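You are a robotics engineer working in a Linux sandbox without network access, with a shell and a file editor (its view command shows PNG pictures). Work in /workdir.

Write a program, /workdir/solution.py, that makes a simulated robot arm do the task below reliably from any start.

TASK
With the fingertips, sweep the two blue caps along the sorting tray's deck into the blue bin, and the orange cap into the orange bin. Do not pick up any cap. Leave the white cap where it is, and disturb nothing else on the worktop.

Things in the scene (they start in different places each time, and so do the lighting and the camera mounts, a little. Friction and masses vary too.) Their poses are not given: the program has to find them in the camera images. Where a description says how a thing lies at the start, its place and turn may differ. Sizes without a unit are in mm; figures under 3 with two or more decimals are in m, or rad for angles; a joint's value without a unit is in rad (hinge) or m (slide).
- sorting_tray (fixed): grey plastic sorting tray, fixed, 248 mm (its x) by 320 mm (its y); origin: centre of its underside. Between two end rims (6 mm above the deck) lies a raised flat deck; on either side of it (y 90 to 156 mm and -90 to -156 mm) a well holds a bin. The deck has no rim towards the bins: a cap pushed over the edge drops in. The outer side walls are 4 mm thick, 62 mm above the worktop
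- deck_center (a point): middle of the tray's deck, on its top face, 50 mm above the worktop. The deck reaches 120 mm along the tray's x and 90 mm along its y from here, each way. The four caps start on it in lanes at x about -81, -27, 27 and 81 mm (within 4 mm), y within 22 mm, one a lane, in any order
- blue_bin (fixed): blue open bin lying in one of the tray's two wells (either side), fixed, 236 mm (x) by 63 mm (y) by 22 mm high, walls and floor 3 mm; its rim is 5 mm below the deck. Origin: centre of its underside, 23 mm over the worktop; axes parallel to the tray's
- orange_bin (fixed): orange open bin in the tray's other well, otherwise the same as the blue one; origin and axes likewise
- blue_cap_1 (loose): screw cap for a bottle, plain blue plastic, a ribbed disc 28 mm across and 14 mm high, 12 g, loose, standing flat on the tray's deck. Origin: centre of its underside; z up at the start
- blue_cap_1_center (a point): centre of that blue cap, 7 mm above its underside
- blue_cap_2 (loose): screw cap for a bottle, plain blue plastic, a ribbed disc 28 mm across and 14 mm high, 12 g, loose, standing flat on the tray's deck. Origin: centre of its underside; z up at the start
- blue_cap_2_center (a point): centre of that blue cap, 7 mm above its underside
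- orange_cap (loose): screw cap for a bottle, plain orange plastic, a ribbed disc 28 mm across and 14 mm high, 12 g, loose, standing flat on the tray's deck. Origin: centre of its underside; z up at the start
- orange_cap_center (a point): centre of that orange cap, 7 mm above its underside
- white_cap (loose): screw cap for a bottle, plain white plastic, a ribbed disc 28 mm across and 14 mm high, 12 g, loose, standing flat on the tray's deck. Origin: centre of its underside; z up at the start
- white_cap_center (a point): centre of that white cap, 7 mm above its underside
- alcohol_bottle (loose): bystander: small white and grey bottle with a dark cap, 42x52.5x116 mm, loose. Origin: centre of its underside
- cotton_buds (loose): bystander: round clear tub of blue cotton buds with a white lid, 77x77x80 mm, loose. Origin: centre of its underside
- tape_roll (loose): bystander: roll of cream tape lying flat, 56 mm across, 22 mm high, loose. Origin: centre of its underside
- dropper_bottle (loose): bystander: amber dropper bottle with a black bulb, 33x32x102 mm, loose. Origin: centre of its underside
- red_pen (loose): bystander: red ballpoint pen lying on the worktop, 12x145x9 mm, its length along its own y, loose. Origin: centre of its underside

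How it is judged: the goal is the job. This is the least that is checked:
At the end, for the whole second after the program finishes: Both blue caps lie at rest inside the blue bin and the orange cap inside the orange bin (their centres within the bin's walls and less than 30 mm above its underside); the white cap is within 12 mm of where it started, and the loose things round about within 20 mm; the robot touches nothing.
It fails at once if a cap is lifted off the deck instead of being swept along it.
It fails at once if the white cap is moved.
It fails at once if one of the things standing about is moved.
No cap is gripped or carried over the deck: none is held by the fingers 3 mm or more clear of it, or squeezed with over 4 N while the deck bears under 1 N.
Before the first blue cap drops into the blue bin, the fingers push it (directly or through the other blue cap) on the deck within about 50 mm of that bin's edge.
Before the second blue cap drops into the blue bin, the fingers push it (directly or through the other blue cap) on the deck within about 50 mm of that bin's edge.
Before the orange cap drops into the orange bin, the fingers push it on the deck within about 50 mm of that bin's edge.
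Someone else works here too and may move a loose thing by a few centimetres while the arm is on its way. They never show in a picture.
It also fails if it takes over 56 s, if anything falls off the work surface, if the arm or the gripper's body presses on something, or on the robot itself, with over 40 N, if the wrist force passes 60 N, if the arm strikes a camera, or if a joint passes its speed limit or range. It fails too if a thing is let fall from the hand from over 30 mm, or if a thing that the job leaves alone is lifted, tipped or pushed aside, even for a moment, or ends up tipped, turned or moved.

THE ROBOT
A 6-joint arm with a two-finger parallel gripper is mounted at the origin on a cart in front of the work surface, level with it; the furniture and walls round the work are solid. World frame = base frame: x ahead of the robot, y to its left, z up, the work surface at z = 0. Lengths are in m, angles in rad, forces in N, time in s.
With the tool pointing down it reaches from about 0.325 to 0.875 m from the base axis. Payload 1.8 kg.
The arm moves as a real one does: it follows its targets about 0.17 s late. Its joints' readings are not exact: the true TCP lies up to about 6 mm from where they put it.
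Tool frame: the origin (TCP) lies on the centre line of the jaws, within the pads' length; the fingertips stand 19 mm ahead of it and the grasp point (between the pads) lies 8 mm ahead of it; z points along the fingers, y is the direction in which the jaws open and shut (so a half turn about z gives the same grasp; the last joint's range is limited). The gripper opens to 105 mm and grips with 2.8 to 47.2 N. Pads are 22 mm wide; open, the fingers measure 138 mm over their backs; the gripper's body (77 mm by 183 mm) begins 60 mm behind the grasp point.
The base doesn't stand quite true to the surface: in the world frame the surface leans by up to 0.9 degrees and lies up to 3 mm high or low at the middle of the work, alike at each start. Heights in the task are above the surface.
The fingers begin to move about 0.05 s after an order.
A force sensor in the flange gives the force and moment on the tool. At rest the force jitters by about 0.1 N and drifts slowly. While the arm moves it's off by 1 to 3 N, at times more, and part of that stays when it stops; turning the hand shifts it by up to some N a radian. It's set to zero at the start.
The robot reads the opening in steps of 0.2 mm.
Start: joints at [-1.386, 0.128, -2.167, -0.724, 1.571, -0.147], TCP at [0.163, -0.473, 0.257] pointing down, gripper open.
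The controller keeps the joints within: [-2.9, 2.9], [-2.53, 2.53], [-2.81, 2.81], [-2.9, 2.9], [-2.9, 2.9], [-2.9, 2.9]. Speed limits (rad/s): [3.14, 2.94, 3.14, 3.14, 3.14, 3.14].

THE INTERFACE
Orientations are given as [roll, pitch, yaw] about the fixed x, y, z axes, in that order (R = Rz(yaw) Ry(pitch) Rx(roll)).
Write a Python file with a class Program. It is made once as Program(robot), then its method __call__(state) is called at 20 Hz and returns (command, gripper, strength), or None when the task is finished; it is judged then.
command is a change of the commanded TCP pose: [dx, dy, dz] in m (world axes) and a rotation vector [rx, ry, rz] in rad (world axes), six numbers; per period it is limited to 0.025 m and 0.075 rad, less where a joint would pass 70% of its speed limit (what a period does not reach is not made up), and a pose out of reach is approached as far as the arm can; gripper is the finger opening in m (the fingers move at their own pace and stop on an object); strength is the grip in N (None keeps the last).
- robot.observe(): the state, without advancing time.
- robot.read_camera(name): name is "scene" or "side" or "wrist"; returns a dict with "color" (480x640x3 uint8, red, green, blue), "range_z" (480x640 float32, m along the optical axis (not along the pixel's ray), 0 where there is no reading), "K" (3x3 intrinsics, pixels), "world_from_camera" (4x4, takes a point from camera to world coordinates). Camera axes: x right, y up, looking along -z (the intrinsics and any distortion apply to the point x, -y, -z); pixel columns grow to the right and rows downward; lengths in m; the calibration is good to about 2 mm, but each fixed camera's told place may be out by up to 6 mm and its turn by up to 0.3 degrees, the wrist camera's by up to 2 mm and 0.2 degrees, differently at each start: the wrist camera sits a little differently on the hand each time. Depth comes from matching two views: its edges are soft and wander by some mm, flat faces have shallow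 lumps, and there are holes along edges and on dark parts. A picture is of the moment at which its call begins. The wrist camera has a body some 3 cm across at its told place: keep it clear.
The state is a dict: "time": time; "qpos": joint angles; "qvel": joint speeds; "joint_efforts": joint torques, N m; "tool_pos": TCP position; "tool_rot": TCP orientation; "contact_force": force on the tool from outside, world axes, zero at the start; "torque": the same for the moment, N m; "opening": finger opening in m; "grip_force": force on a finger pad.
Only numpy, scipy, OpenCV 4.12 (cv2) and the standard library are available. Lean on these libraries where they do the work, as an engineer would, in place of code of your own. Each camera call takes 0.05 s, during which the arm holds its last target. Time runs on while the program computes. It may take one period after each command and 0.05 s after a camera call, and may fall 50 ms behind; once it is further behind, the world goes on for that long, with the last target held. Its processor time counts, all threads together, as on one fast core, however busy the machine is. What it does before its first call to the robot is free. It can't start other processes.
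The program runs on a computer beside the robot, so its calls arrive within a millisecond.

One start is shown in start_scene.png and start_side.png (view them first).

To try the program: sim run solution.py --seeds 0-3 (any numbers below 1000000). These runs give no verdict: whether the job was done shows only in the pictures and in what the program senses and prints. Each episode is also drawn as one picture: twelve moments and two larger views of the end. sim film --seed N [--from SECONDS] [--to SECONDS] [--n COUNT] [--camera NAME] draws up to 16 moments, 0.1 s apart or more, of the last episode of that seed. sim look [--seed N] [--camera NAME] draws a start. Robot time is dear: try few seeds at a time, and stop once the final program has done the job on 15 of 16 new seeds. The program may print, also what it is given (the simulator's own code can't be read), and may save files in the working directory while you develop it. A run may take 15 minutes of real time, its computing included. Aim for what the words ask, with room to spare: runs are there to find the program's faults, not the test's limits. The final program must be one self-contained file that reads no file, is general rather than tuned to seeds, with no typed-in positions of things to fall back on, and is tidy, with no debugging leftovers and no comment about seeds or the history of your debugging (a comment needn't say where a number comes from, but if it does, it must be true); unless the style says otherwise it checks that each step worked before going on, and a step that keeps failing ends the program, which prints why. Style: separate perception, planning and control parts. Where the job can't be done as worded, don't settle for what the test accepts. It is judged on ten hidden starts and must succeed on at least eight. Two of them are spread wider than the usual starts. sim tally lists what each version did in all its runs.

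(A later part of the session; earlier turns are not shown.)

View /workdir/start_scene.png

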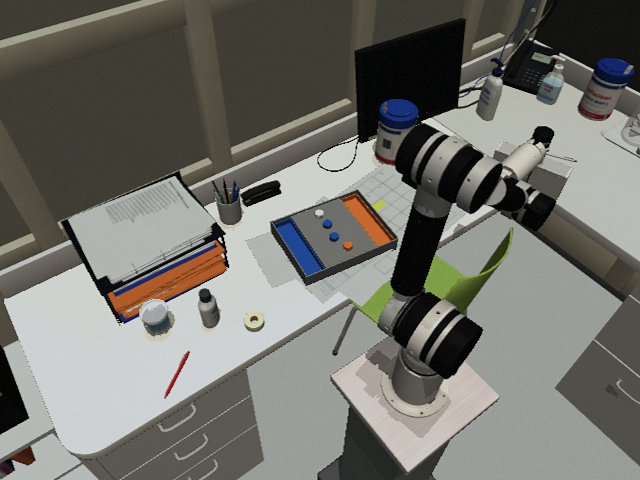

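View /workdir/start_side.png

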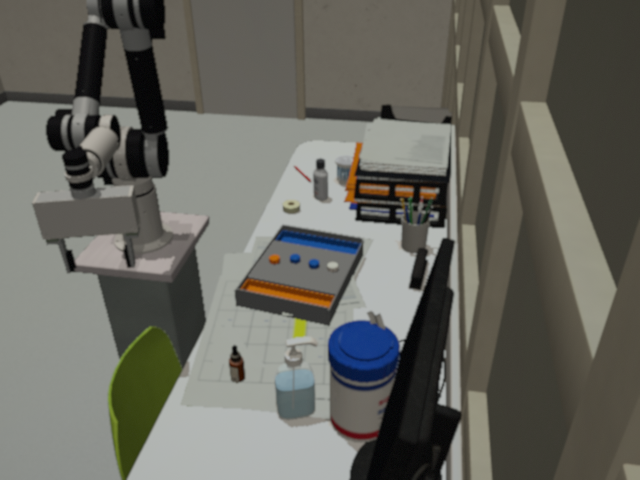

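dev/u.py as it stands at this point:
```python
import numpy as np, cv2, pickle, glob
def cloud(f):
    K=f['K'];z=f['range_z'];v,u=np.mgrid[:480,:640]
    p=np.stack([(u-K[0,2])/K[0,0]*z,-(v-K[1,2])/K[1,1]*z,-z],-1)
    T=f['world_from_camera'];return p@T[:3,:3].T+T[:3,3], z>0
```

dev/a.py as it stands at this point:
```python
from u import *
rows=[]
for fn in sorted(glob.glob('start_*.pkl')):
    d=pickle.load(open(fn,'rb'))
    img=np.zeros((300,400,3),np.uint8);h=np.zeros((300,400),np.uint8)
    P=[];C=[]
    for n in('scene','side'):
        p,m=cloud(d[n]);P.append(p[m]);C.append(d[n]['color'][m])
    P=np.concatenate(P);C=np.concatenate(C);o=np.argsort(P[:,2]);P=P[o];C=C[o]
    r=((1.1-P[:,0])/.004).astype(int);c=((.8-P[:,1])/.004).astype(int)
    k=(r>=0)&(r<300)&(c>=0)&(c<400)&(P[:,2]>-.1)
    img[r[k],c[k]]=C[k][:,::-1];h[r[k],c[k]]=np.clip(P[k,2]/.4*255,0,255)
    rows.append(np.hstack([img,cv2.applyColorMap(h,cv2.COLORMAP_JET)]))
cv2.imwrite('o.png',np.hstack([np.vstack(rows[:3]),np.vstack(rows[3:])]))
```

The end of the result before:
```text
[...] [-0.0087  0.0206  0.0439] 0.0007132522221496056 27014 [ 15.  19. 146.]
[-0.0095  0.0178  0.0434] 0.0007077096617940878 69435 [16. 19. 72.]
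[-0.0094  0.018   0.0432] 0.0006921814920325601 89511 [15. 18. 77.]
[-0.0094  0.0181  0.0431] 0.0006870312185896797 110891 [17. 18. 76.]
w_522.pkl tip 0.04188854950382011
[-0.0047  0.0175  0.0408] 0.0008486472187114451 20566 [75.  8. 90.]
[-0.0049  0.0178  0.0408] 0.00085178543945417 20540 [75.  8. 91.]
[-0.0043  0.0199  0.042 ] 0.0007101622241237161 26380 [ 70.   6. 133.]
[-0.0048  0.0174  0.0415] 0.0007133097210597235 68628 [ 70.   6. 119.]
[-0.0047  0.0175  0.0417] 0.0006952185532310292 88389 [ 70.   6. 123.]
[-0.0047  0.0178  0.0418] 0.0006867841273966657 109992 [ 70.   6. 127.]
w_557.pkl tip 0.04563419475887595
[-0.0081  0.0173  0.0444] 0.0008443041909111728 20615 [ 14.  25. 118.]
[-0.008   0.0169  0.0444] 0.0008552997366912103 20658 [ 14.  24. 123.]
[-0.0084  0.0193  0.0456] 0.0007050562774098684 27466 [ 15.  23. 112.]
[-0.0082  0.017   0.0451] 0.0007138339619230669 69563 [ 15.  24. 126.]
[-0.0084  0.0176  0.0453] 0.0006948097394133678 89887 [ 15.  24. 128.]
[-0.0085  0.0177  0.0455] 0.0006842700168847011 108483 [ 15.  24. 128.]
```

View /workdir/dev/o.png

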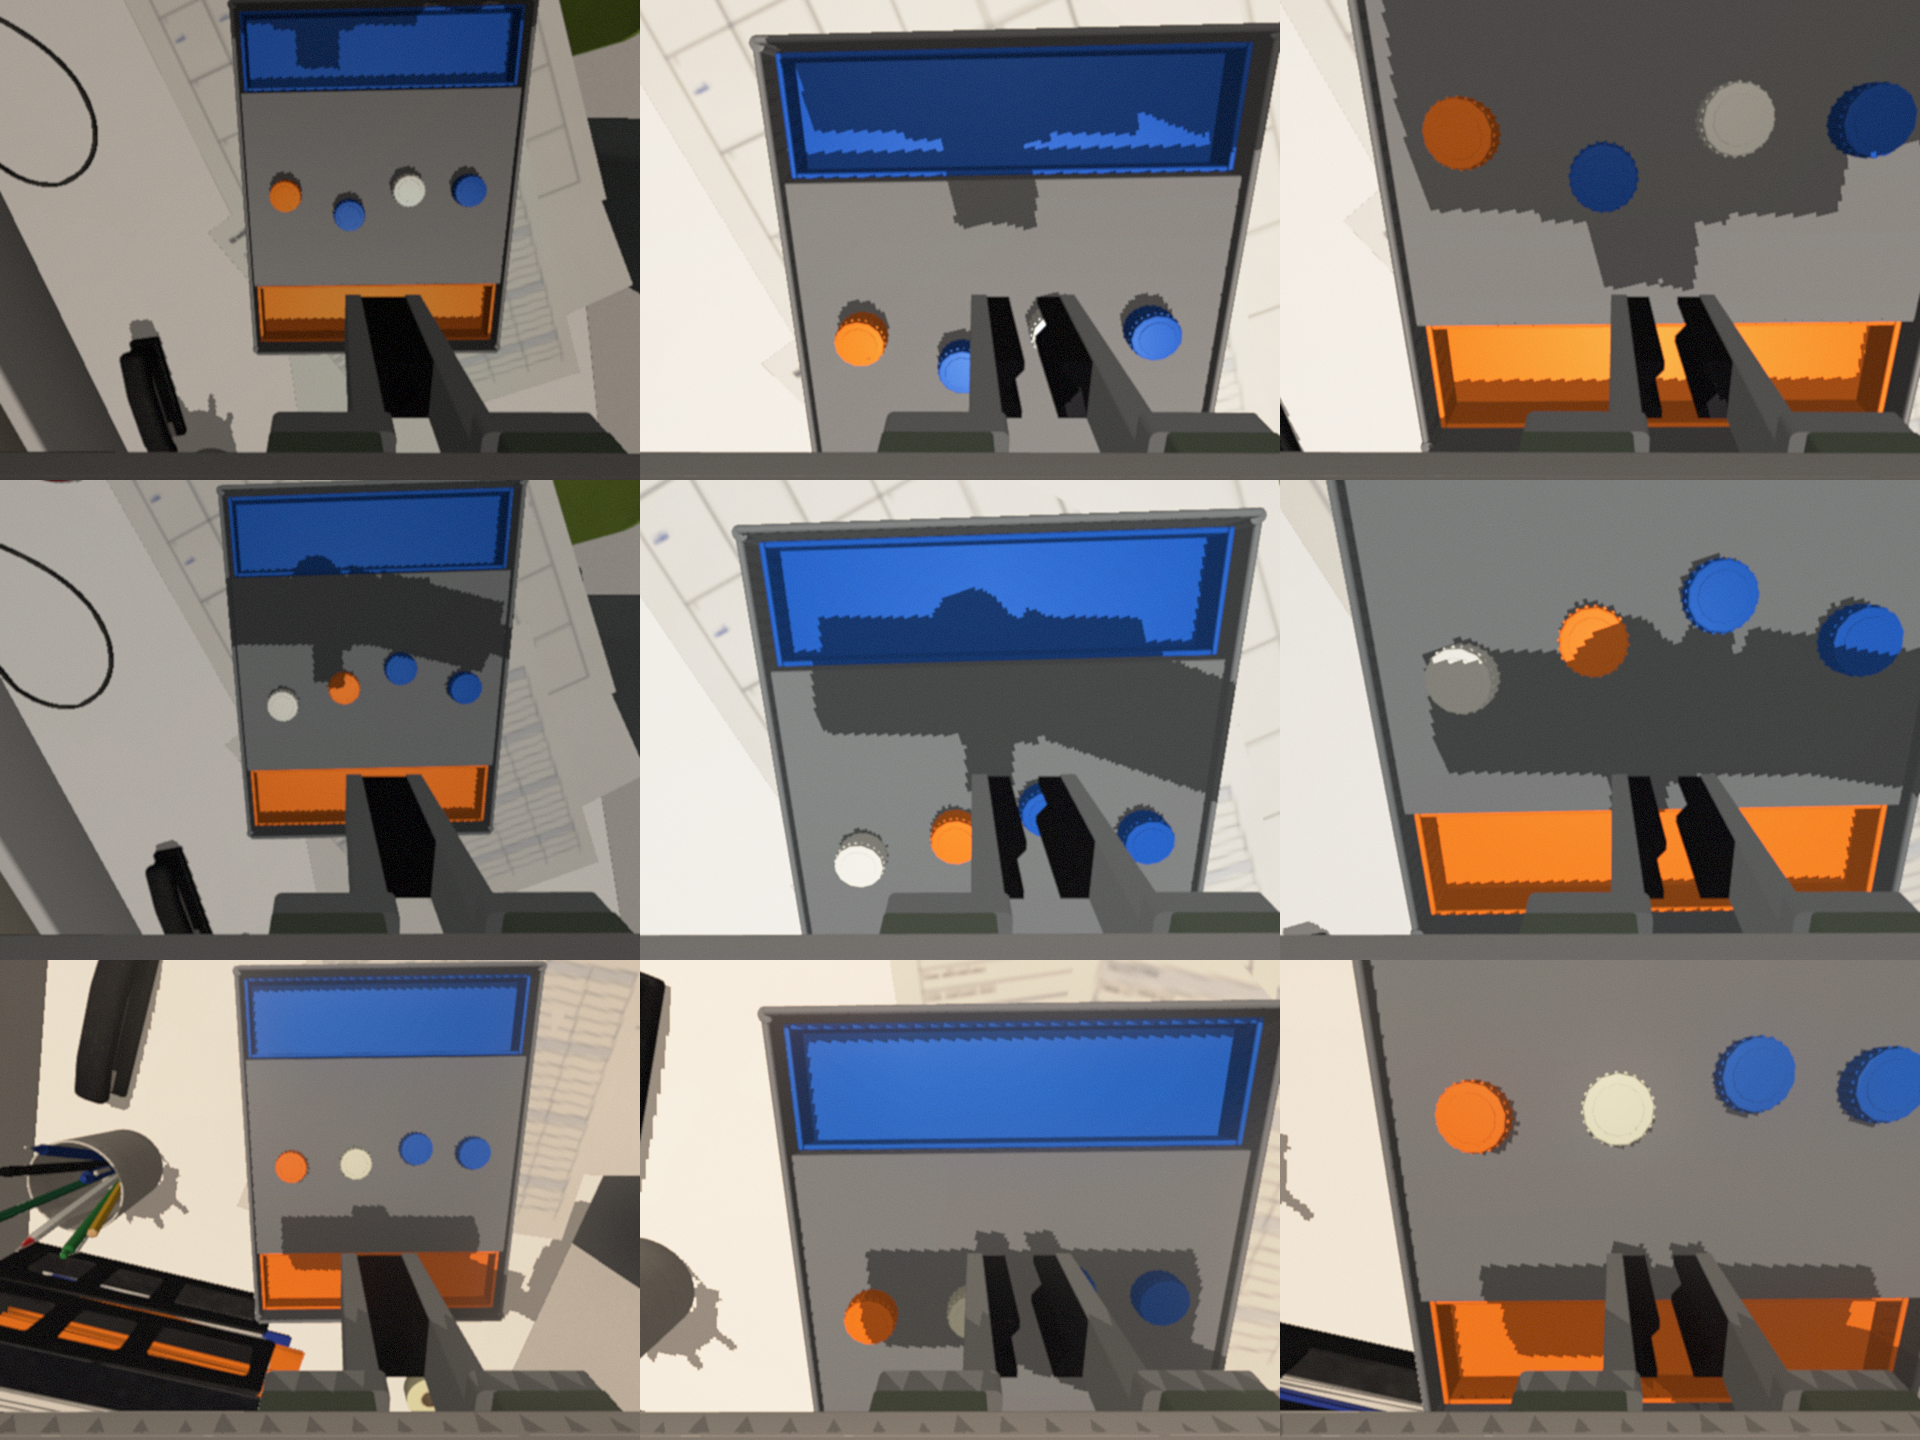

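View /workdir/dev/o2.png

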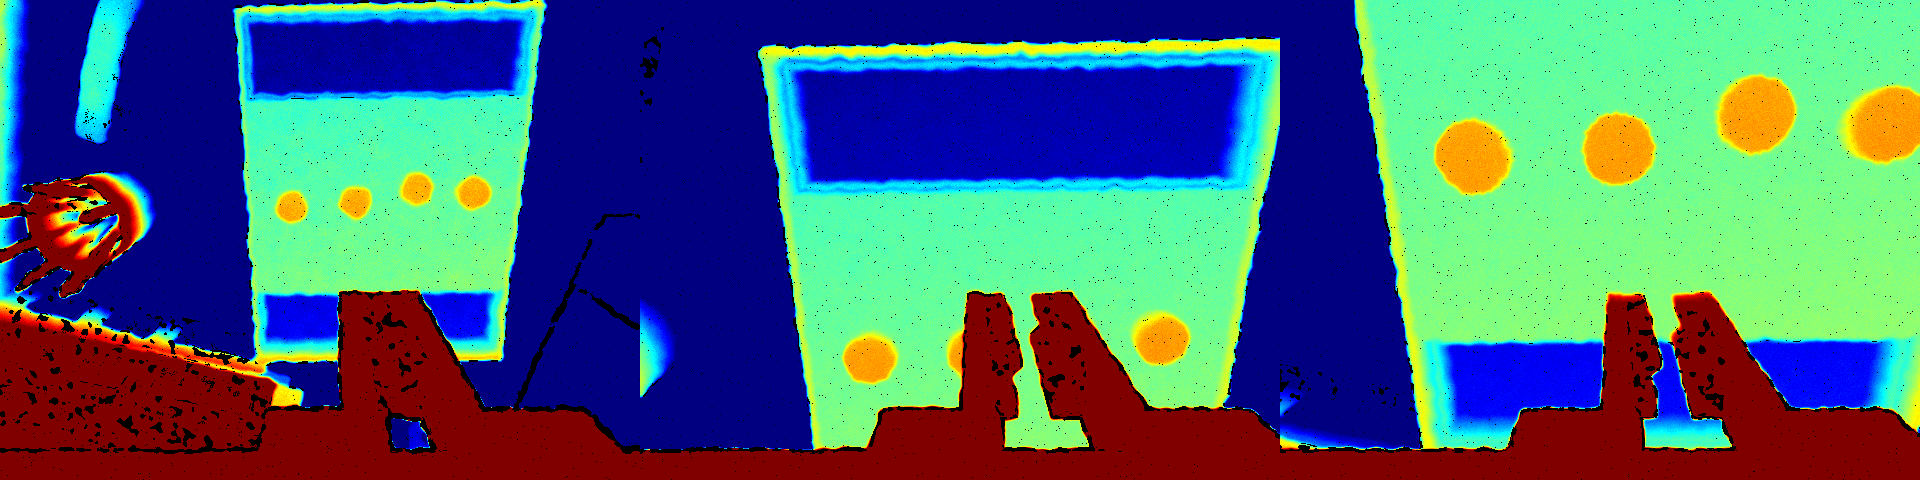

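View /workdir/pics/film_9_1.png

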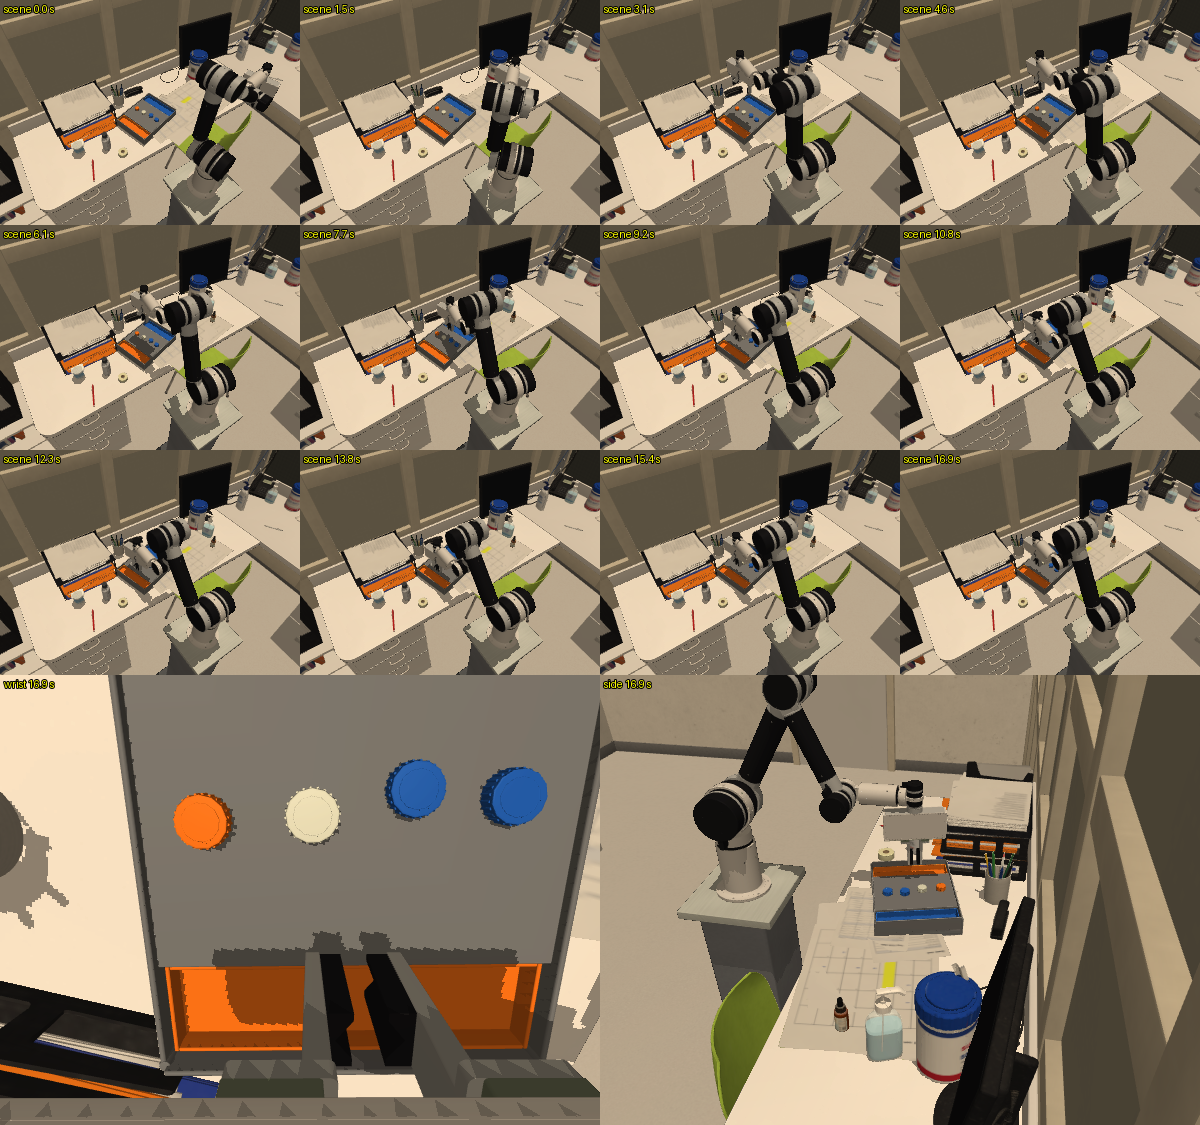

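```bash
cd /workdir/dev; cat > c.py <<'E'
from u import *
from scipy.spatial.transform import Rotation as R
np.set_printoptions(precision=1,suppress=True)
rows=[]
for fn in sorted(glob.glob('w_*')):
    D=pickle.load(open(fn,'rb'));d=D[3]
    p,m=cloud(d['wrist']);q=(p[m]-d['st']['tool_pos'])@R.from_euler('xyz',d['st']['tool_rot']).as_matrix()*1e3
    print(fn,d['st']['opening'])
    for z in (15,8,0,-10,-30):
        k=(abs(q[:,2]-z)<2)
        print(z,'x',np.percentile(q[k,0],[50,90]),'y',np.percentile(q[k&(q[:,1]<0),1],[1,99]),np.percentile(q[k&(q[:,1]>0),1],[1,99]))
    r_=[]
    for f in (D[0]['scene'],D[0]['side'],D[2]['wrist']):
        p,m=cloud(f);z=f['range_z'];k3=np.ones((3,3),'u1')
        m&=cv2.morphologyEx(z,cv2.MORPH_GRADIENT,k3)<.02*z
        P=p[m&(p[...,2]>-.02)&(p[...,2]<.25)];P=P[np.argsort(P[:,2])]
        r=((1.0-P[:,0])/.0025).astype(int);c=((.6-P[:,1])/.0025).astype(int)
        k=(r>=0)&(r<340)&(c>=0)&(c<540);h=np.zeros((340,540),'u1');h[r[k],c[k]]=np.where(P[k,2]>.1,P[k,2]/.25*255,np.clip(P[k,2],0,1)*400)
        r_.append(cv2.applyColorMap(cv2.dilate(h,np.ones((2,2))),cv2.COLORMAP_JET))
        k=np.linalg.norm(P[:,:2]-[.8,.08],axis=1)<.08
        if k.any():print('pens top',P[k,2].max())
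    rows.append(np.hstack(r_))
cv2.imwrite('o.png',np.vstack(rows))
E
python3 c.py
```

View /workdir/dev/o.png

```text
w_517.pkl 0.012060000000000001
15 x [ 9.1 10. ] y [-22.   -0.9] [ 5.  34.6]
8 x [ 9.7 10.4] y [-22.1  -2.9] [ 5.  35.7]
0 x [ 9.6 10.4] y [-56.5  -4. ] [ 5.3 28.9]
-10 x [ 9.5 10.2] y [-22.3  -4.1] [ 4.6 27.1]
-30 x [ 6.  10.4] y [-48.8  -8.9] [ 6.8 27.1]
pens top 0.08335024699113003
pens top 0.11107783758500667
pens top 0.04128737123510612
w_522.pkl 0.012060000000000001
15 x [ 9.1 10. ] y [-61.1  -1.8] [ 5.4 55.3]
8 x [ 9.3 10.4] y [-35.6  -0.2] [ 4.4 43. ]
0 x [ 9.3 10.4] y [-65.7  -2.1] [ 5.4 40.4]
-10 x [ 9.4 10.3] y [-22.3  -3.5] [ 5.8 54.1]
-30 x [ 7.6 10.2] y [-24.1  -9.9] [ 7.4 26.7]
pens top 0.11021035016899994
pens top 0.10048511458114939
pens top 0.0040750943986637145
w_557.pkl 0.012060000000000001
15 x [ 9.5 10.2] y [-108.8   -3.1] [ 3.8 39.2]
8 x [ 9.8 10.7] y [-31.6  -2.9] [ 3.3 27.1]
0 x [ 9.7 10.6] y [-63.7  -6.4] [ 3.7 54. ]
-10 x [ 9.5 10.1] y [-82.5  -6.2] [ 3.3 21.7]
-30 x [ 8.7 10.6] y [-57.8 -11.5] [ 9.2 52. ]
pens top 0.11086290413083866
pens top 0.0993934316020263
pens top 0.14597802317772468
```

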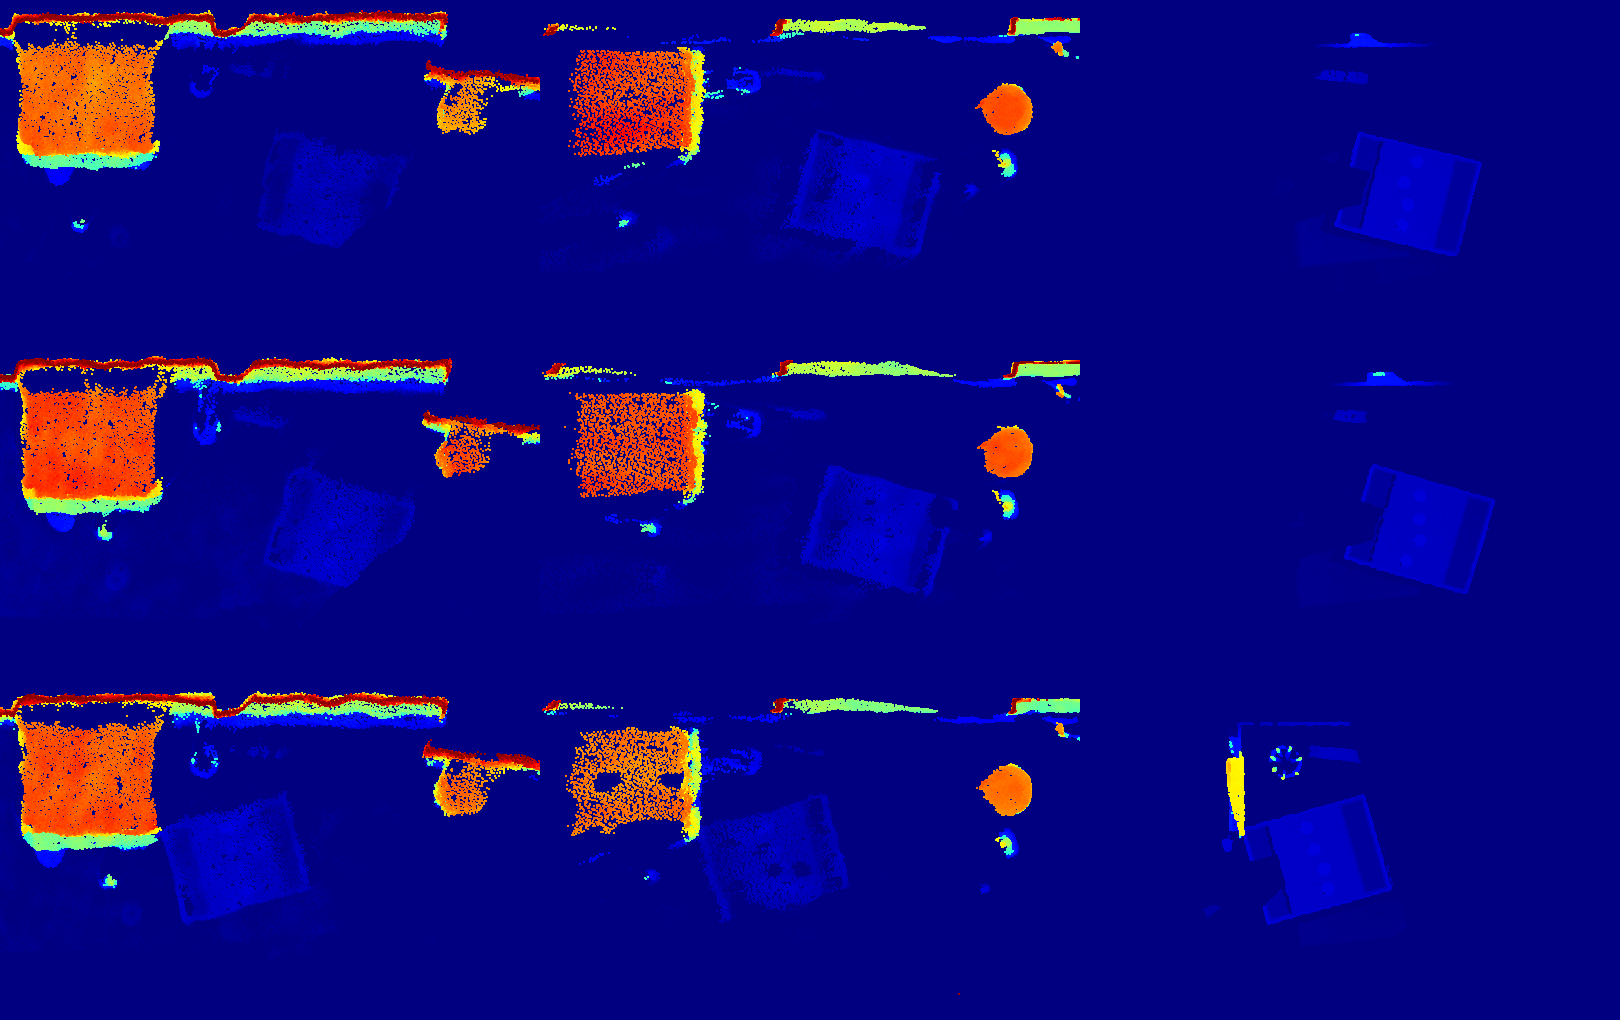

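```bash
cd /workdir; cat > solution.py <<'E'
"""Sweep the blue and orange caps off the sorting tray's deck into their bins.

The fixed cameras find the tray roughly; the wrist camera measures the deck and the caps.
Each cap is pushed along a straight line that keeps clear of everything else, and is then
looked for in its bin. Lengths are in m, angles in rad, forces in N, times in s.
"""
from dataclasses import dataclass

import cv2
import numpy as np
from scipy import ndimage
from scipy.spatial.transform import Rotation

# The tray, in the deck frame: origin at the middle of the deck's top face, bins along +-y.
DECK_HALF = np.array([0.120, 0.090])
DECK_HEIGHT = 0.050
BIN_HALF = np.array([0.118, 0.0315])
BIN_Y = 0.123
BIN_FLOOR = -0.024
CAP_RADIUS = 0.014
CAP_HEIGHT = 0.014
CAP_COLOURS = ["blue", "blue", "orange", "white"]

# The hand. Boxes are (low x, low y), (high x, high y) along the tool's axes, and the height
# of their underside above the fingertips.
TIP_AHEAD = 0.019
FINGER_HALF_WIDTH = 0.011
FINGER_THICKNESS = 0.016
CAMERA_XY = np.array([0.082, -0.026])
BODY_BOX = ((-0.039, -0.092), (0.039, 0.092), 0.068)
CAMERA_BOX = ((0.0, -0.046), (0.102, -0.006), 0.134)


class Failure(Exception):
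    """The job cannot go on; the message says why."""


def tool_axes(yaw):
    """Rows: the x and y axes of a downward-pointing tool, in the plane of the deck."""
    return np.array([[np.cos(yaw), np.sin(yaw)], [np.sin(yaw), -np.cos(yaw)]])


# ------------------------------------------------------------------------------ perception

HSV_RANGES = {"blue": ((100, 120, 25), (122, 255, 255)), "orange": ((4, 140, 45), (24, 255, 255))}


class View:
    """One camera picture as world points with colour masks."""

    def __init__(self, frame):
        depth, k, pose = frame["range_z"], frame["K"], frame["world_from_camera"]
        jump = cv2.morphologyEx(depth, cv2.MORPH_GRADIENT, np.ones((3, 3), np.uint8))
        valid = (depth > 0) & (jump < 0.02 * depth)  # drops points smeared across depth edges
        v, u = np.nonzero(valid)
        rays = np.stack([(u - k[0, 2]) / k[0, 0], (k[1, 2] - v) / k[1, 1], -np.ones(len(u))], 1)
        self.points = (rays * depth[valid, None]) @ pose[:3, :3].T + pose[:3, 3]
        hsv = cv2.cvtColor(frame["color"], cv2.COLOR_RGB2HSV)
        self.masks = {name: cv2.inRange(hsv, *span)[valid] > 0 for name, span in HSV_RANGES.items()}


class Grid:
    """A top-down raster centred on the origin: rows along x, columns along y."""

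    def __init__(self, half_size, cell):
        self.cell = cell
        self.middle = np.ceil(np.asarray(half_size) / cell).astype(int)
        self.shape = tuple(2 * self.middle + 1)

    def draw(self, points):
        """Mask of the cells that hold points, with pinholes closed."""
        index = np.rint(points[:, :2] / self.cell).astype(int) + self.middle
        index = index[np.all((index >= 0) & (index < self.shape), axis=1)]
        mask = np.zeros(self.shape, np.uint8)
        mask[index[:, 0], index[:, 1]] = 1
        return cv2.morphologyEx(mask, cv2.MORPH_CLOSE, np.ones((3, 3), np.uint8))

    def xy(self, index):
        return (np.asarray(index) - self.middle) * self.cell

    def centres(self):
        return self.xy(np.moveaxis(np.indices(self.shape), 0, -1))


@dataclass
class Tray:
    """The deck frame in the world, and the sign of y at which the blue bin lies."""
    origin: np.ndarray
    rotation: np.ndarray
    blue_side: int

    def side(self, colour):
        return self.blue_side if colour == "blue" else -self.blue_side

    def from_world(self, points):
        return (points - self.origin) @ self.rotation

    def to_world(self, points):
        return points @ self.rotation.T + self.origin


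@dataclass(eq=False)
class Cap:
    colour: str
    xy: np.ndarray


def locate_tray(views):
    """Rough tray pose: match a template of the two coloured bins to a plan of the worktop."""
    grid = Grid((0.9, 0.8), 0.006)
    plan = np.zeros(grid.shape, np.float32)
    for colour, sign in (("blue", 1.0), ("orange", -1.0)):
        points = np.vstack([view.points[view.masks[colour]] for view in views])
        plan += sign * grid.draw(points[(points[:, 2] > 0.005) & (points[:, 2] < 0.065)])
    cells = Grid((0.2, 0.2), grid.cell).centres()
    best, tray = 0.45, None
    for yaw in np.radians(np.arange(-90, 90, 3)):
        rotation = Rotation.from_euler("z", yaw).as_matrix()
        local = cells @ rotation[:2, :2]
        in_bin = np.all(np.abs(np.abs(local) - (0, BIN_Y)) < BIN_HALF, axis=-1)
        template = np.float32(np.sign(local[..., 1]) * in_bin / in_bin.sum())
        match = cv2.filter2D(plan, -1, template, borderType=cv2.BORDER_CONSTANT)
        peak = np.unravel_index(np.abs(match).argmax(), grid.shape)
        if abs(match[peak]) > best:
            best = abs(match[peak])
            tray = Tray(np.append(grid.xy(peak), DECK_HEIGHT), rotation, int(np.sign(match[peak])))
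    return tray


def level_deck(view, tray):
    """The tray with its height and lean fitted to the deck in view; None if it is not seen."""
    points = tray.from_world(view.points[::5])
    points = points[np.all(np.abs(points) < np.append(DECK_HALF - 0.02, 0.025), axis=1)]
    if len(points) < 500:
        return None
    design = np.column_stack([points[:, :2], np.ones(len(points))])
    plane = np.array([0, 0, np.median(points[:, 2])])
    for tolerance in (0.005, 0.003, 0.002):
        flat = np.abs(points[:, 2] - design @ plane) < tolerance
        plane = np.linalg.lstsq(design[flat], points[flat, 2], rcond=None)[0]
    if flat.mean() < 0.5:
        return None
    lean = Rotation.from_rotvec([plane[1], -plane[0], 0]).as_matrix()
    return Tray(tray.to_world(np.array([0, 0, plane[2]])), tray.rotation @ lean, tray.blue_side)


def measure_tray(view, rough):
    """Exact tray pose from a view of the whole deck; None if the outline is not the deck's."""
    tray = level_deck(view, rough)
    if tray is None:
        return None
    points = tray.from_world(view.points)
    grid = Grid(DECK_HALF + 0.05, 0.001)
    flat = grid.draw(points[np.abs(points[:, 2]) < 0.0028])
    flat = cv2.morphologyEx(flat, cv2.MORPH_OPEN, np.ones((15, 15), np.uint8))
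    outlines, _ = cv2.findContours(flat.T.copy(), cv2.RETR_EXTERNAL, cv2.CHAIN_APPROX_SIMPLE)
    if not outlines:
        return None
    centre, size, degrees = cv2.minAreaRect(max(outlines, key=cv2.contourArea))
    if np.abs(np.sort(size)[::-1] * grid.cell - 2 * DECK_HALF).max() > 0.015:
        return None
    turn = Rotation.from_euler("z", (degrees + 45) % 90 - 45, degrees=True).as_matrix()
    return Tray(tray.to_world(np.append(grid.xy(centre), 0)), tray.rotation @ turn, tray.blue_side)


def find_caps(view, tray):
    """The caps whose tops are in full view on the deck: discs at a cap's height."""
    points = tray.from_world(view.points)
    top = np.all(np.abs(points - (0, 0, CAP_HEIGHT)) < (*(DECK_HALF + (0, CAP_RADIUS)), 0.004), axis=1)
    points = points[top]
    grid = Grid(DECK_HALF + 2 * CAP_RADIUS, 0.001)
    mask, cells = np.float32(grid.draw(points)), grid.centres()
    width = 2 * round(CAP_RADIUS / grid.cell) + 1
    disc = np.float32(cv2.getStructuringElement(cv2.MORPH_ELLIPSE, (width, width)))
    fill = cv2.filter2D(mask, -1, disc / disc.sum())
    caps = []
    while fill.max() > 0.7:
        distance = np.linalg.norm(cells - cells[np.unravel_index(fill.argmax(), grid.shape)], axis=-1)
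        xy = cells[(mask > 0) & (distance < CAP_RADIUS + 0.002)].mean(axis=0)
        fill[distance < 1.7 * CAP_RADIUS] = 0
        inner = np.linalg.norm(points[:, :2] - xy, axis=1) < 0.7 * CAP_RADIUS
        colour = next((name for name, m in view.masks.items() if m[top][inner].mean() > 0.3), "white")
        caps.append(Cap(colour, xy))
    return caps


def count_in_bin(view, tray, colour):
    """How many caps of this colour lie in their bin, from the patches raised above its floor."""
    points = tray.from_world(view.points[view.masks[colour]]) - (0, tray.side(colour) * BIN_Y, BIN_FLOOR)
    grid = Grid(BIN_HALF - 0.008, 0.001)
    raised = grid.draw(points[(points[:, 2] > 0.009) & (points[:, 2] < 0.036)])
    labels, _ = ndimage.label(ndimage.binary_opening(raised, np.ones((6, 6))))
    shares = np.bincount(labels.ravel())[1:] * grid.cell ** 2 / (np.pi * CAP_RADIUS ** 2)
    return sum(max(1, round(share)) for share in shares if share > 0.2)


def find_obstacles(view, tray):
    """World points near the tray that are tall enough to meet the hand's body or camera."""
    local = tray.from_world(view.points)
    near = np.all((local > (-0.24, -0.26, 0.045)) & (local < (0.24, 0.26, 0.19)), axis=1)
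    voxel = 0.005
    voxels, counts = np.unique(np.rint(view.points[near] / voxel), axis=0, return_counts=True)
    return voxels[counts > 1] * voxel


# -------------------------------------------------------------------------------- planning

NOTCH_OPENING = 0.012  # far less than a cap's width: the cap seats in the gap and cannot enter it
SWEEP_HEIGHT = 0.0055  # this and the next three: fingertips above the deck
OVER_RIM_HEIGHT = 0.0095
HOVER_HEIGHT = 0.028
SURVEY_HEIGHT = 0.25
RUN_UP = 0.010         # gap between fingers and cap as the fingers come down
OVERRUN = 0.007        # how far the pushing face travels beyond the deck's edge
VIEW_OFFSET = 0.035    # a cap this far along the tool's x is not hidden by the fingers
YAW_LIMIT = 2.5        # hand turn from the arm's heading that keeps the last joint in range


@dataclass
class Sweep:
    """A straight push, in the deck frame. From `lookout` the wrist camera sees the cap."""
    cap: Cap
    yaw: float
    opening: float
    height: float
    lookout: np.ndarray
    start: np.ndarray
    end: np.ndarray
    cost: float


def box_distance(points, low, high):
    """Least distance from any of the points to an axis-aligned box."""
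    return np.linalg.norm(points - np.clip(points, low, high), axis=1).min(initial=np.inf)


def crowding(clearance, least, ample):
    """Cost of a clearance: 0 when ample, rising to 10 at the least allowed, infinite below."""
    return np.inf if clearance < least else 10 * (max(0.0, ample - clearance) / (ample - least)) ** 2


def lay_out_sweep(tray, cap, others, obstacles, slant, quarter_turns):
    """The sweep at `slant` from straight across the deck, with the hand at `quarter_turns`.

    At +-1 the jaws lie across the path and the cap rides in the gap between the fingers; at 0
    the jaws are shut and the back of a finger pushes, which guides less but needs less room.
    """
    side = tray.side(cap.colour)
    heading = side * np.array([-np.sin(slant), np.cos(slant)])
    yaw = slant + quarter_turns * np.pi / 2
    axes = tool_axes(yaw)
    opening = NOTCH_OPENING if quarter_turns else 0.0
    fingers = np.array([FINGER_HALF_WIDTH, opening / 2 + FINGER_THICKNESS])
    face = np.abs(axes @ heading) @ fingers
    drop = cap.xy + heading * (DECK_HALF[1] + OVERRUN - side * cap.xy[1]) / np.cos(slant)
    start = cap.xy - heading * (CAP_RADIUS + RUN_UP + face)
    end = drop - heading * face
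    lookout = cap.xy - VIEW_OFFSET * axes[0]

    path = np.array([start, end]) @ axes.T
    cap_gap = box_distance(others @ axes.T, path.min(0) - fingers, path.max(0) + fingers) - CAP_RADIUS
    path = np.array([cap.xy, drop]) @ axes.T
    ahead = others[(others - cap.xy) @ heading > 0]
    cap_gap = min(cap_gap, box_distance(ahead @ axes.T, path.min(0), path.max(0)) - 2 * CAP_RADIUS)

    path = np.array([lookout, start, end]) @ axes.T
    turned = np.column_stack([obstacles[:, :2] @ axes.T, obstacles[:, 2] - SWEEP_HEIGHT])
    hand_gap = min(box_distance(turned, (*(path.min(0) + low), bottom), (*(path.max(0) + high), np.inf))
                   for low, high, bottom in (BODY_BOX, CAMERA_BOX))

    near_rim = max(abs(start[0]), abs(end[0])) + np.abs(axes[:, 0]) @ fingers > DECK_HALF[0] - 0.005
    camera_leads = axes[0] @ heading > 0.5
    x, y, _ = tray.to_world(np.append(cap.xy, 0)) @ tray.rotation
    cost = (crowding(cap_gap, 0.003, 0.012)
            + crowding(hand_gap, 0.005, 0.035)
            + crowding(BIN_HALF[0] - abs(drop[0]), 0.010, 0.028)
            + crowding(YAW_LIMIT - abs(yaw - np.arctan2(y, x)), 0.0, 0.1)
            + 2.0 * abs(slant) + 4.0 * near_rim + 3.0 * (not quarter_turns) + 1.0 * (not camera_leads))
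    return Sweep(cap, yaw, opening, OVER_RIM_HEIGHT if near_rim else SWEEP_HEIGHT, lookout, start, end, cost)


def plan_sweep(tray, targets, caps, obstacles, hand_yaw):
    """The roomiest sweep of any one of the targets; None if none has a clear way."""
    obstacles = tray.from_world(obstacles)
    sweeps = []
    for cap in targets:
        others = np.reshape([other.xy for other in caps if other is not cap], (-1, 2))
        sweeps += [lay_out_sweep(tray, cap, others, obstacles, slant, quarter_turns)
                   for slant in np.radians(np.arange(-50, 51, 5)) for quarter_turns in (-1, 0, 1)]
    best = min(sweeps, key=lambda sweep: sweep.cost + 0.2 * abs(sweep.yaw - hand_yaw))
    return best if np.isfinite(best.cost) else None


def survey_place(side, yaw):
    """Where the hand stands for its camera to take in the deck and the bin on this side."""
    return np.array([0, side * BIN_HALF[1]]) + ((0.05, 0) - CAMERA_XY) @ tool_axes(yaw)


def follow_caps(known, seen):
    """Update the known caps from a partial view; False if a cap is seen where none should be."""
    for cap in seen:
        same = [old for old in known if old.colour == cap.colour and np.linalg.norm(old.xy - cap.xy) < 0.008]
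        if not same:
            return False
        same[0].xy = cap.xy
    return True


# --------------------------------------------------------------------------------- control

PERIOD = 0.05
TRAVEL_SPEED = 0.30
SWEEP_SPEED = 0.06
LOWER_SPEED = 0.025
TURN_SPEED = 1.3
RAMP_PERIODS = 7
SETTLE_PERIODS = 7
FORCE_LIMIT = 8.0
GRIP_FORCE = 3.0
ATTEMPTS = 3
LAST_SWEEP_START = 44.0  # leaves time to finish that sweep and withdraw within the 56 s allowed
POINT_DOWN = Rotation.from_euler("x", np.pi)


class Arm:
    """Straight-line moves, as generators of one command a period."""

    def __init__(self):
        self.state = None
        self.opening = NOTCH_OPENING

    def command(self, shift=(0, 0, 0), turn=(0, 0, 0)):
        return np.array([*shift, *turn], float), self.opening, GRIP_FORCE

    def settle(self):
        for _ in range(SETTLE_PERIODS):
            yield self.command()

    def move(self, position, rotation, speed, guarded):
        """Go to a TCP pose and stop. A guarded move that meets resistance backs off: False."""
        for _ in range(ATTEMPTS):
            origin, rest_force = np.array(self.state["tool_pos"]), np.array(self.state["contact_force"])
            # Blending angles from "pointing down" never turns the hand through the back of its range.
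            first, last = ((r * POINT_DOWN).as_euler("xyz") for r in (self.rotation(), rotation))
            seconds = max(np.linalg.norm(position - origin) / speed, np.linalg.norm(last - first) / TURN_SPEED)
            pace = np.convolve(np.ones(int(seconds / PERIOD) + 1), np.ones(RAMP_PERIODS))
            target, facing = origin, Rotation.from_euler("xyz", first)
            for share in np.cumsum(pace) / pace.sum():
                next_target = origin + share * (position - origin)
                next_facing = Rotation.from_euler("xyz", first + share * (last - first))
                yield self.command(next_target - target, (next_facing * facing.inv()).as_rotvec())
                target, facing = next_target, next_facing
                if guarded and np.linalg.norm(self.state["contact_force"] - rest_force) > FORCE_LIMIT:
                    back = 0.004 * (origin - position) / np.linalg.norm(origin - position)
                    yield self.command(self.state["tool_pos"] + back - target)
                    yield from self.settle()
                    return False
            yield from self.settle()
            if (np.linalg.norm(self.state["tool_pos"] - position) < 0.003
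                    and (rotation * self.rotation().inv()).magnitude() < 0.03):
                return True
        raise Failure(f"the arm does not reach {np.round(position, 3)}")

    def rotation(self):
        return Rotation.from_euler("xyz", self.state["tool_rot"])


class Program:
    """The job, step by step: find the tray, then survey, sweep and check until it is sorted."""

    def __init__(self, robot):
        self.robot = robot
        self.arm = Arm()
        self.tray = None
        self.caps = []
        self.obstacles = None
        self.yaw = -np.pi / 2
        self.steps = self.run()

    def __call__(self, state):
        self.arm.state = state
        return next(self.steps, None)

    def run(self):
        try:
            yield from self.find_tray()
            yield from self.sort_caps()
            print("Done: both blue caps and the orange cap are seen in their bins.")
        except Failure as reason:
            print(f"Stopped: {reason}.")

    def look(self, camera="wrist"):
        return View(self.robot.read_camera(camera))

    def go(self, xy, height, yaw, speed=TRAVEL_SPEED, guarded=False):
        """Bring the fingertips to a place in the deck frame, square to the deck."""
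        self.yaw = yaw
        position = self.tray.to_world(np.append(xy, height + TIP_AHEAD))
        rotation = Rotation.from_matrix(self.tray.rotation) * Rotation.from_euler("z", yaw) * POINT_DOWN
        return (yield from self.arm.move(position, rotation, speed, guarded))

    def hand_xy(self):
        return self.tray.from_world(self.arm.state["tool_pos"])[:2]

    def find_tray(self):
        for _ in range(ATTEMPTS):
            views = [self.look("scene"), self.look("side")]
            self.tray = locate_tray(views)
            if self.tray is not None:
                self.obstacles = np.vstack([find_obstacles(view, self.tray) for view in views])
                return
            yield from self.arm.settle()
        raise Failure("the tray's two bins are not to be seen")

    def survey(self, side):
        """Measure the deck and its caps from above. Returns the view, which shows this side's bin."""
        yaw = np.copysign(np.pi / 2, self.yaw) if abs(self.yaw) > 0.6 else -np.pi / 2
        for attempt in range(ATTEMPTS):
            yield from self.go(survey_place(side, yaw), SURVEY_HEIGHT + 0.03 * attempt, yaw)
            view = self.look()
            tray = measure_tray(view, self.tray)
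            caps = find_caps(view, tray) if tray is not None else []
            if [cap.colour for cap in caps].count("white") == 1:
                self.tray, self.caps = tray, caps
                self.obstacles = np.unique(np.vstack([self.obstacles, find_obstacles(view, tray)]), axis=0)
                return view
        raise Failure("the deck with its white cap cannot be made out")

    def on_deck(self, colour):
        return sum(cap.colour == colour for cap in self.caps)

    def account_for(self, colour):
        """Survey until every cap of this colour is seen, either on the deck or in its bin."""
        for _ in range(ATTEMPTS):
            view = yield from self.survey(self.tray.side(colour))
            if self.on_deck(colour) + count_in_bin(view, self.tray, colour) >= CAP_COLOURS.count(colour):
                return
        raise Failure(f"one {colour} cap is seen neither on the deck nor in its bin")

    def sort_caps(self):
        left = {colour: CAP_COLOURS.count(colour) for colour in HSV_RANGES}
        misses = 0
        yield from self.survey(np.sign(self.yaw))
        while any(left.values()):
            if misses >= ATTEMPTS:
                raise Failure(f"{misses} sweeps in a row put no cap in its bin")
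            if self.arm.state["time"] > LAST_SWEEP_START:
                raise Failure("there is no time for another sweep")
            targets = [cap for cap in self.caps if cap.colour in left]
            if targets:
                sweep = plan_sweep(self.tray, targets, self.caps, self.obstacles, self.yaw)
                if sweep is None:
                    raise Failure("no remaining cap has a clear way to its bin")
                colour = sweep.cap.colour
                yield from self.carry_out(sweep)
            else:
                colour = max(left, key=left.get)
            yield from self.account_for(colour)
            misses = 0 if self.on_deck(colour) < left[colour] else misses + 1
            left[colour] = self.on_deck(colour)

    def confirm(self, cap):
        """Take a close look, refining the deck and the caps; False if something has been moved."""
        view = self.look()
        tray = level_deck(view, self.tray)
        if tray is None:
            return False
        self.tray = tray
        seen = find_caps(view, tray)
        return follow_caps(self.caps, seen) and any(np.allclose(other.xy, cap.xy) for other in seen)

    def carry_out(self, sweep):
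        """Make one sweep, or break it off; either way the fingers end clear above the caps."""
        cap = sweep.cap
        self.arm.opening = sweep.opening
        if abs(sweep.yaw - self.yaw) > 0.4:
            yield from self.go(sweep.lookout, SURVEY_HEIGHT, sweep.yaw)
        planned_at = cap.xy
        yield from self.go(sweep.lookout, HOVER_HEIGHT, sweep.yaw)
        if not self.confirm(cap):
            print("The caps are not where they were: looking again.")
            return
        if abs(self.arm.state["opening"] - sweep.opening) > 0.002:
            print("The jaws are not at their opening: starting again.")
            return
        start = sweep.start + cap.xy - planned_at
        yield from self.go(start, HOVER_HEIGHT, sweep.yaw)
        in_sight = np.linalg.norm(sweep.lookout - sweep.start) < RUN_UP
        if not (yield from self.go(start, sweep.height, sweep.yaw, LOWER_SPEED, guarded=True)):
            print("The fingers met something on the way down: looking again.")
        elif in_sight and not self.confirm(cap):
            print("The caps are not where they were: looking again.")
        elif not (yield from self.go(sweep.end + cap.xy - planned_at, sweep.height, sweep.yaw,
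                                     SWEEP_SPEED, guarded=True)):
            print("The sweep met resistance: looking again.")
        yield from self.go(self.hand_xy(), HOVER_HEIGHT, sweep.yaw)
E
cat > dev/mk.sh <<'E'
cat /workdir/solution.py /workdir/dev/log.py > /workdir/dev/dbg.py
E
cat > dev/log.py <<'E'

import pickle
np.set_printoptions(precision=1,suppress=True,linewidth=200)
_fc=find_caps
def find_caps(v,t):
    c=_fc(v,t);print('  %.1f'%P.arm.state['time'],'o',t.origin*1e3,'yaw %.1f'%np.degrees(np.arctan2(t.rotation[1,0],t.rotation[0,0])),'tip',(t.from_world(P.arm.state['tool_pos'])-(0,0,.019))*1e3,*[k.colour[0]+str(k.xy*1e3) for k in sorted(c,key=lambda k:k.xy[0])]);return c
_ps=plan_sweep
def plan_sweep(*a):
    s=_ps(*a)
    if s:print('PLAN',s.cap.colour,'yaw %.0f cost %.2f'%(np.degrees(s.yaw),s.cost),s.start*1e3,s.end*1e3,s.height,len(a[3]))
    return s
_cb=count_in_bin
def count_in_bin(*a):
    n=_cb(*a);print('  bin',a[2],n);return n
_P=Program
class Program(_P):
    def run(s):
        global P;P=s;s.F=[]
        yield from super().run()
        n='%d_%d'%tuple(s.F[3][1][0][:2]*1e3);print(n)
        pickle.dump(s.F,open('/workdir/dev/r_%s.pkl'%n,'wb'))
    def look(s,camera='wrist'):
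        f=s.robot.read_camera(camera);t=s.tray;s.F.append((f,t and (t.origin,t.rotation,t.blue_side),s.arm.state));return View(f)
E
cd dev; sh mk.sh; python3 -c "
import sys;sys.path.append('..')
from solution import *
import glob,pickle,time
np.set_printoptions(precision=4,suppress=True)
for fn in sorted(glob.glob('w_*')):
    D=pickle.load(open(fn,'rb'));t=time.time();V=[View(D[0][n]) for n in('scene','side')];T=locate_tray(V);print(T.origin,time.time()-t)
    v=View(D[1]['wrist']);T=measure_tray(v,T);print(T)
    ob=np.vstack([find_obstacles(x,T) for x in V+[v]])
    for d in D[:0:-1]:
        v=View(d['wrist']);c=find_caps(v,level_deck(v,T));print(sorted([(k.colour[0],*np.round(k.xy*1e3,1).tolist()) for k in c]),count_in_bin(v,T,'blue'),count_in_bin(v,T,'orange'))
    for k in c:
        t=time.time()
        if k.colour!='white':print(plan_sweep(T,[k],c,ob,-1.57),time.time()-t)
"
```

```text
[ 0.516 -0.21   0.05 ] 0.34235525131225586
Tray(origin=array([ 0.5149, -0.2185,  0.0432]), rotation=array([[ 0.9703,  0.2418,  0.0091],
       [-0.2416,  0.9702, -0.0174],
       [-0.0131,  0.0147,  0.9998]]), blue_side=-1)
[('b', 26.6, 16.1), ('o', 82.8, -1.9), ('w', -25.2, -5.6)] 0 0
[('b', -78.5, -4.2), ('b', 26.4, 16.2), ('o', 82.9, -1.6), ('w', -25.4, -5.4)] 0 0
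[('b', -78.8, -4.2), ('b', 26.4, 16.0), ('o', 82.8, -1.6), ('w', -25.4, -5.7)] 0 0
[('b', -78.9, -5.8), ('o', 83.1, -3.0)] 0 0
[('b', -78.3, -4.6), ('b', 26.7, 16.0), ('o', 84.3, -2.5), ('w', -25.2, -6.1)] 0 0
[('b', -78.7, -4.6), ('b', 27.4, 15.9), ('o', 84.2, -2.6), ('w', -25.0, -6.0)] 0 0
Sweep(cap=Cap(colour='blue', xy=array([-0.0787, -0.0046])), yaw=np.float64(-1.5707963267948966), opening=0.012, height=0.0055, lookout=array([-0.0787,  0.0304]), start=array([-0.0787,  0.0304]), end=array([-0.0787, -0.086 ]), cost=np.float64(0.0)) 0.009824991226196289
Sweep(cap=Cap(colour='blue', xy=array([0.0274, 0.0159])), yaw=np.float64(-1.5707963267948966), opening=0.012, height=0.0055, lookout=array([0.0274, 0.0509]), start=array([0.0274, 0.0509]), end=array([ 0.0274, -0.086 ]), cost=np.float64(0.0)) 0.009313821792602539
Sweep(cap=Cap(colour='orange', xy=array([ 0.0842, -0.0026])), yaw=np.float64(1.5707963267948966), opening=0.012, height=0.0055, lookout=array([ 0.0842, -0.0376]), start=array([ 0.0842, -0.0376]), end=array([0.0842, 0.086 ]), cost=np.float64(0.0)) 0.009088993072509766
[ 0.522 -0.24   0.05 ] 0.3114464282989502
Tray(origin=array([ 0.528 , -0.2469,  0.0397]), rotation=array([[ 0.9582,  0.2861,  0.0047],
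       [-0.2859,  0.9581, -0.0178],
       [-0.0095,  0.0157,  0.9998]]), blue_side=-1)
[('b', -27.5, -10.5), ('o', 22.7, 6.0), ('w', 78.3, 20.5)] 0 0
[('b', -85.6, 7.8), ('b', -27.4, -10.5), ('o', 22.9, 6.2), ('w', 78.0, 20.7)] 0 0
[('b', -85.2, 8.4), ('b', -27.2, -10.3), ('o', 22.9, 6.2), ('w', 78.8, 20.6)] 0 0
[('b', -86.0, 8.0), ('o', 25.2, 5.9), ('w', 78.5, 20.5)] 0 0
[('b', -84.9, 8.7), ('b', -26.1, -10.1), ('o', 24.2, 6.8), ('w', 79.9, 21.2)] 0 0
[('b', -83.9, 8.3), ('b', -26.8, -10.1), ('o', 23.7, 6.6), ('w', 80.2, 21.0)] 0 0
Sweep(cap=Cap(colour='blue', xy=array([-0.0268, -0.0101])), yaw=np.float64(-1.5707963267948966), opening=0.012, height=0.0055, lookout=array([-0.0268,  0.0249]), start=array([-0.0268,  0.0249]), end=array([-0.0268, -0.086 ]), cost=np.float64(0.0)) 0.011855602264404297
Sweep(cap=Cap(colour='orange', xy=array([0.0237, 0.0066])), yaw=np.float64(1.5707963267948966), opening=0.012, height=0.0055, lookout=array([ 0.0237, -0.0284]), start=array([ 0.0237, -0.0284]), end=array([0.0237, 0.086 ]), cost=np.float64(0.0)) 0.010776281356811523
Sweep(cap=Cap(colour='blue', xy=array([-0.0839,  0.0083])), yaw=np.float64(-1.5707963267948966), opening=0.012, height=0.0055, lookout=array([-0.0839,  0.0433]), start=array([-0.0839,  0.0433]), end=array([-0.0839, -0.086 ]), cost=np.float64(0.0)) 0.010398626327514648
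[0.558 0.012 0.05 ] 0.3118135929107666
Tray(origin=array([0.5518, 0.0116, 0.0433]), rotation=array([[ 0.9617, -0.274 ,  0.008 ],
       [ 0.2741,  0.9615, -0.0175],
       [-0.0029,  0.019 ,  0.9998]]), blue_side=-1)
[('b', -27.5, -14.2), ('o', 82.3, 0.2), ('w', 24.9, -2.3)] 0 0
[('b', -77.7, -9.6), ('b', -27.4, -14.4), ('o', 81.9, 0.3), ('w', 25.0, -2.0)] 0 0
[('b', -78.5, -9.8), ('b', -27.3, -14.3), ('o', 82.6, 0.1), ('w', 25.3, -1.9)] 0 0
[('b', -78.2, -10.1), ('o', 82.5, -0.4)] 0 0
[('b', -78.1, -9.6), ('b', -28.1, -13.7), ('o', 83.4, 0.8), ('w', 25.8, -3.1)] 0 0
[('b', -78.2, -8.9), ('b', -27.4, -14.6), ('o', 82.9, 1.0), ('w', 25.6, -2.6)] 0 0
Sweep(cap=Cap(colour='blue', xy=array([-0.0782, -0.0089])), yaw=np.float64(-1.5707963267948966), opening=0.012, height=0.0055, lookout=array([-0.0782,  0.0261]), start=array([-0.0782,  0.0261]), end=array([-0.0782, -0.086 ]), cost=np.float64(0.0)) 0.016794681549072266
Sweep(cap=Cap(colour='orange', xy=array([0.0829, 0.001 ])), yaw=np.float64(1.4835298641951802), opening=0.012, height=0.0055, lookout=array([ 0.0798, -0.0339]), start=array([ 0.0798, -0.0339]), end=array([0.0903, 0.086 ]), cost=np.float64(1.2969233084068523)) 0.016391754150390625
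Sweep(cap=Cap(colour='blue', xy=array([-0.0274, -0.0146])), yaw=np.float64(-1.5707963267948966), opening=0.012, height=0.0055, lookout=array([-0.0274,  0.0204]), start=array([-0.0274,  0.0204]), end=array([-0.0274, -0.086 ]), cost=np.float64(0.0)) 0.01573324203491211
```

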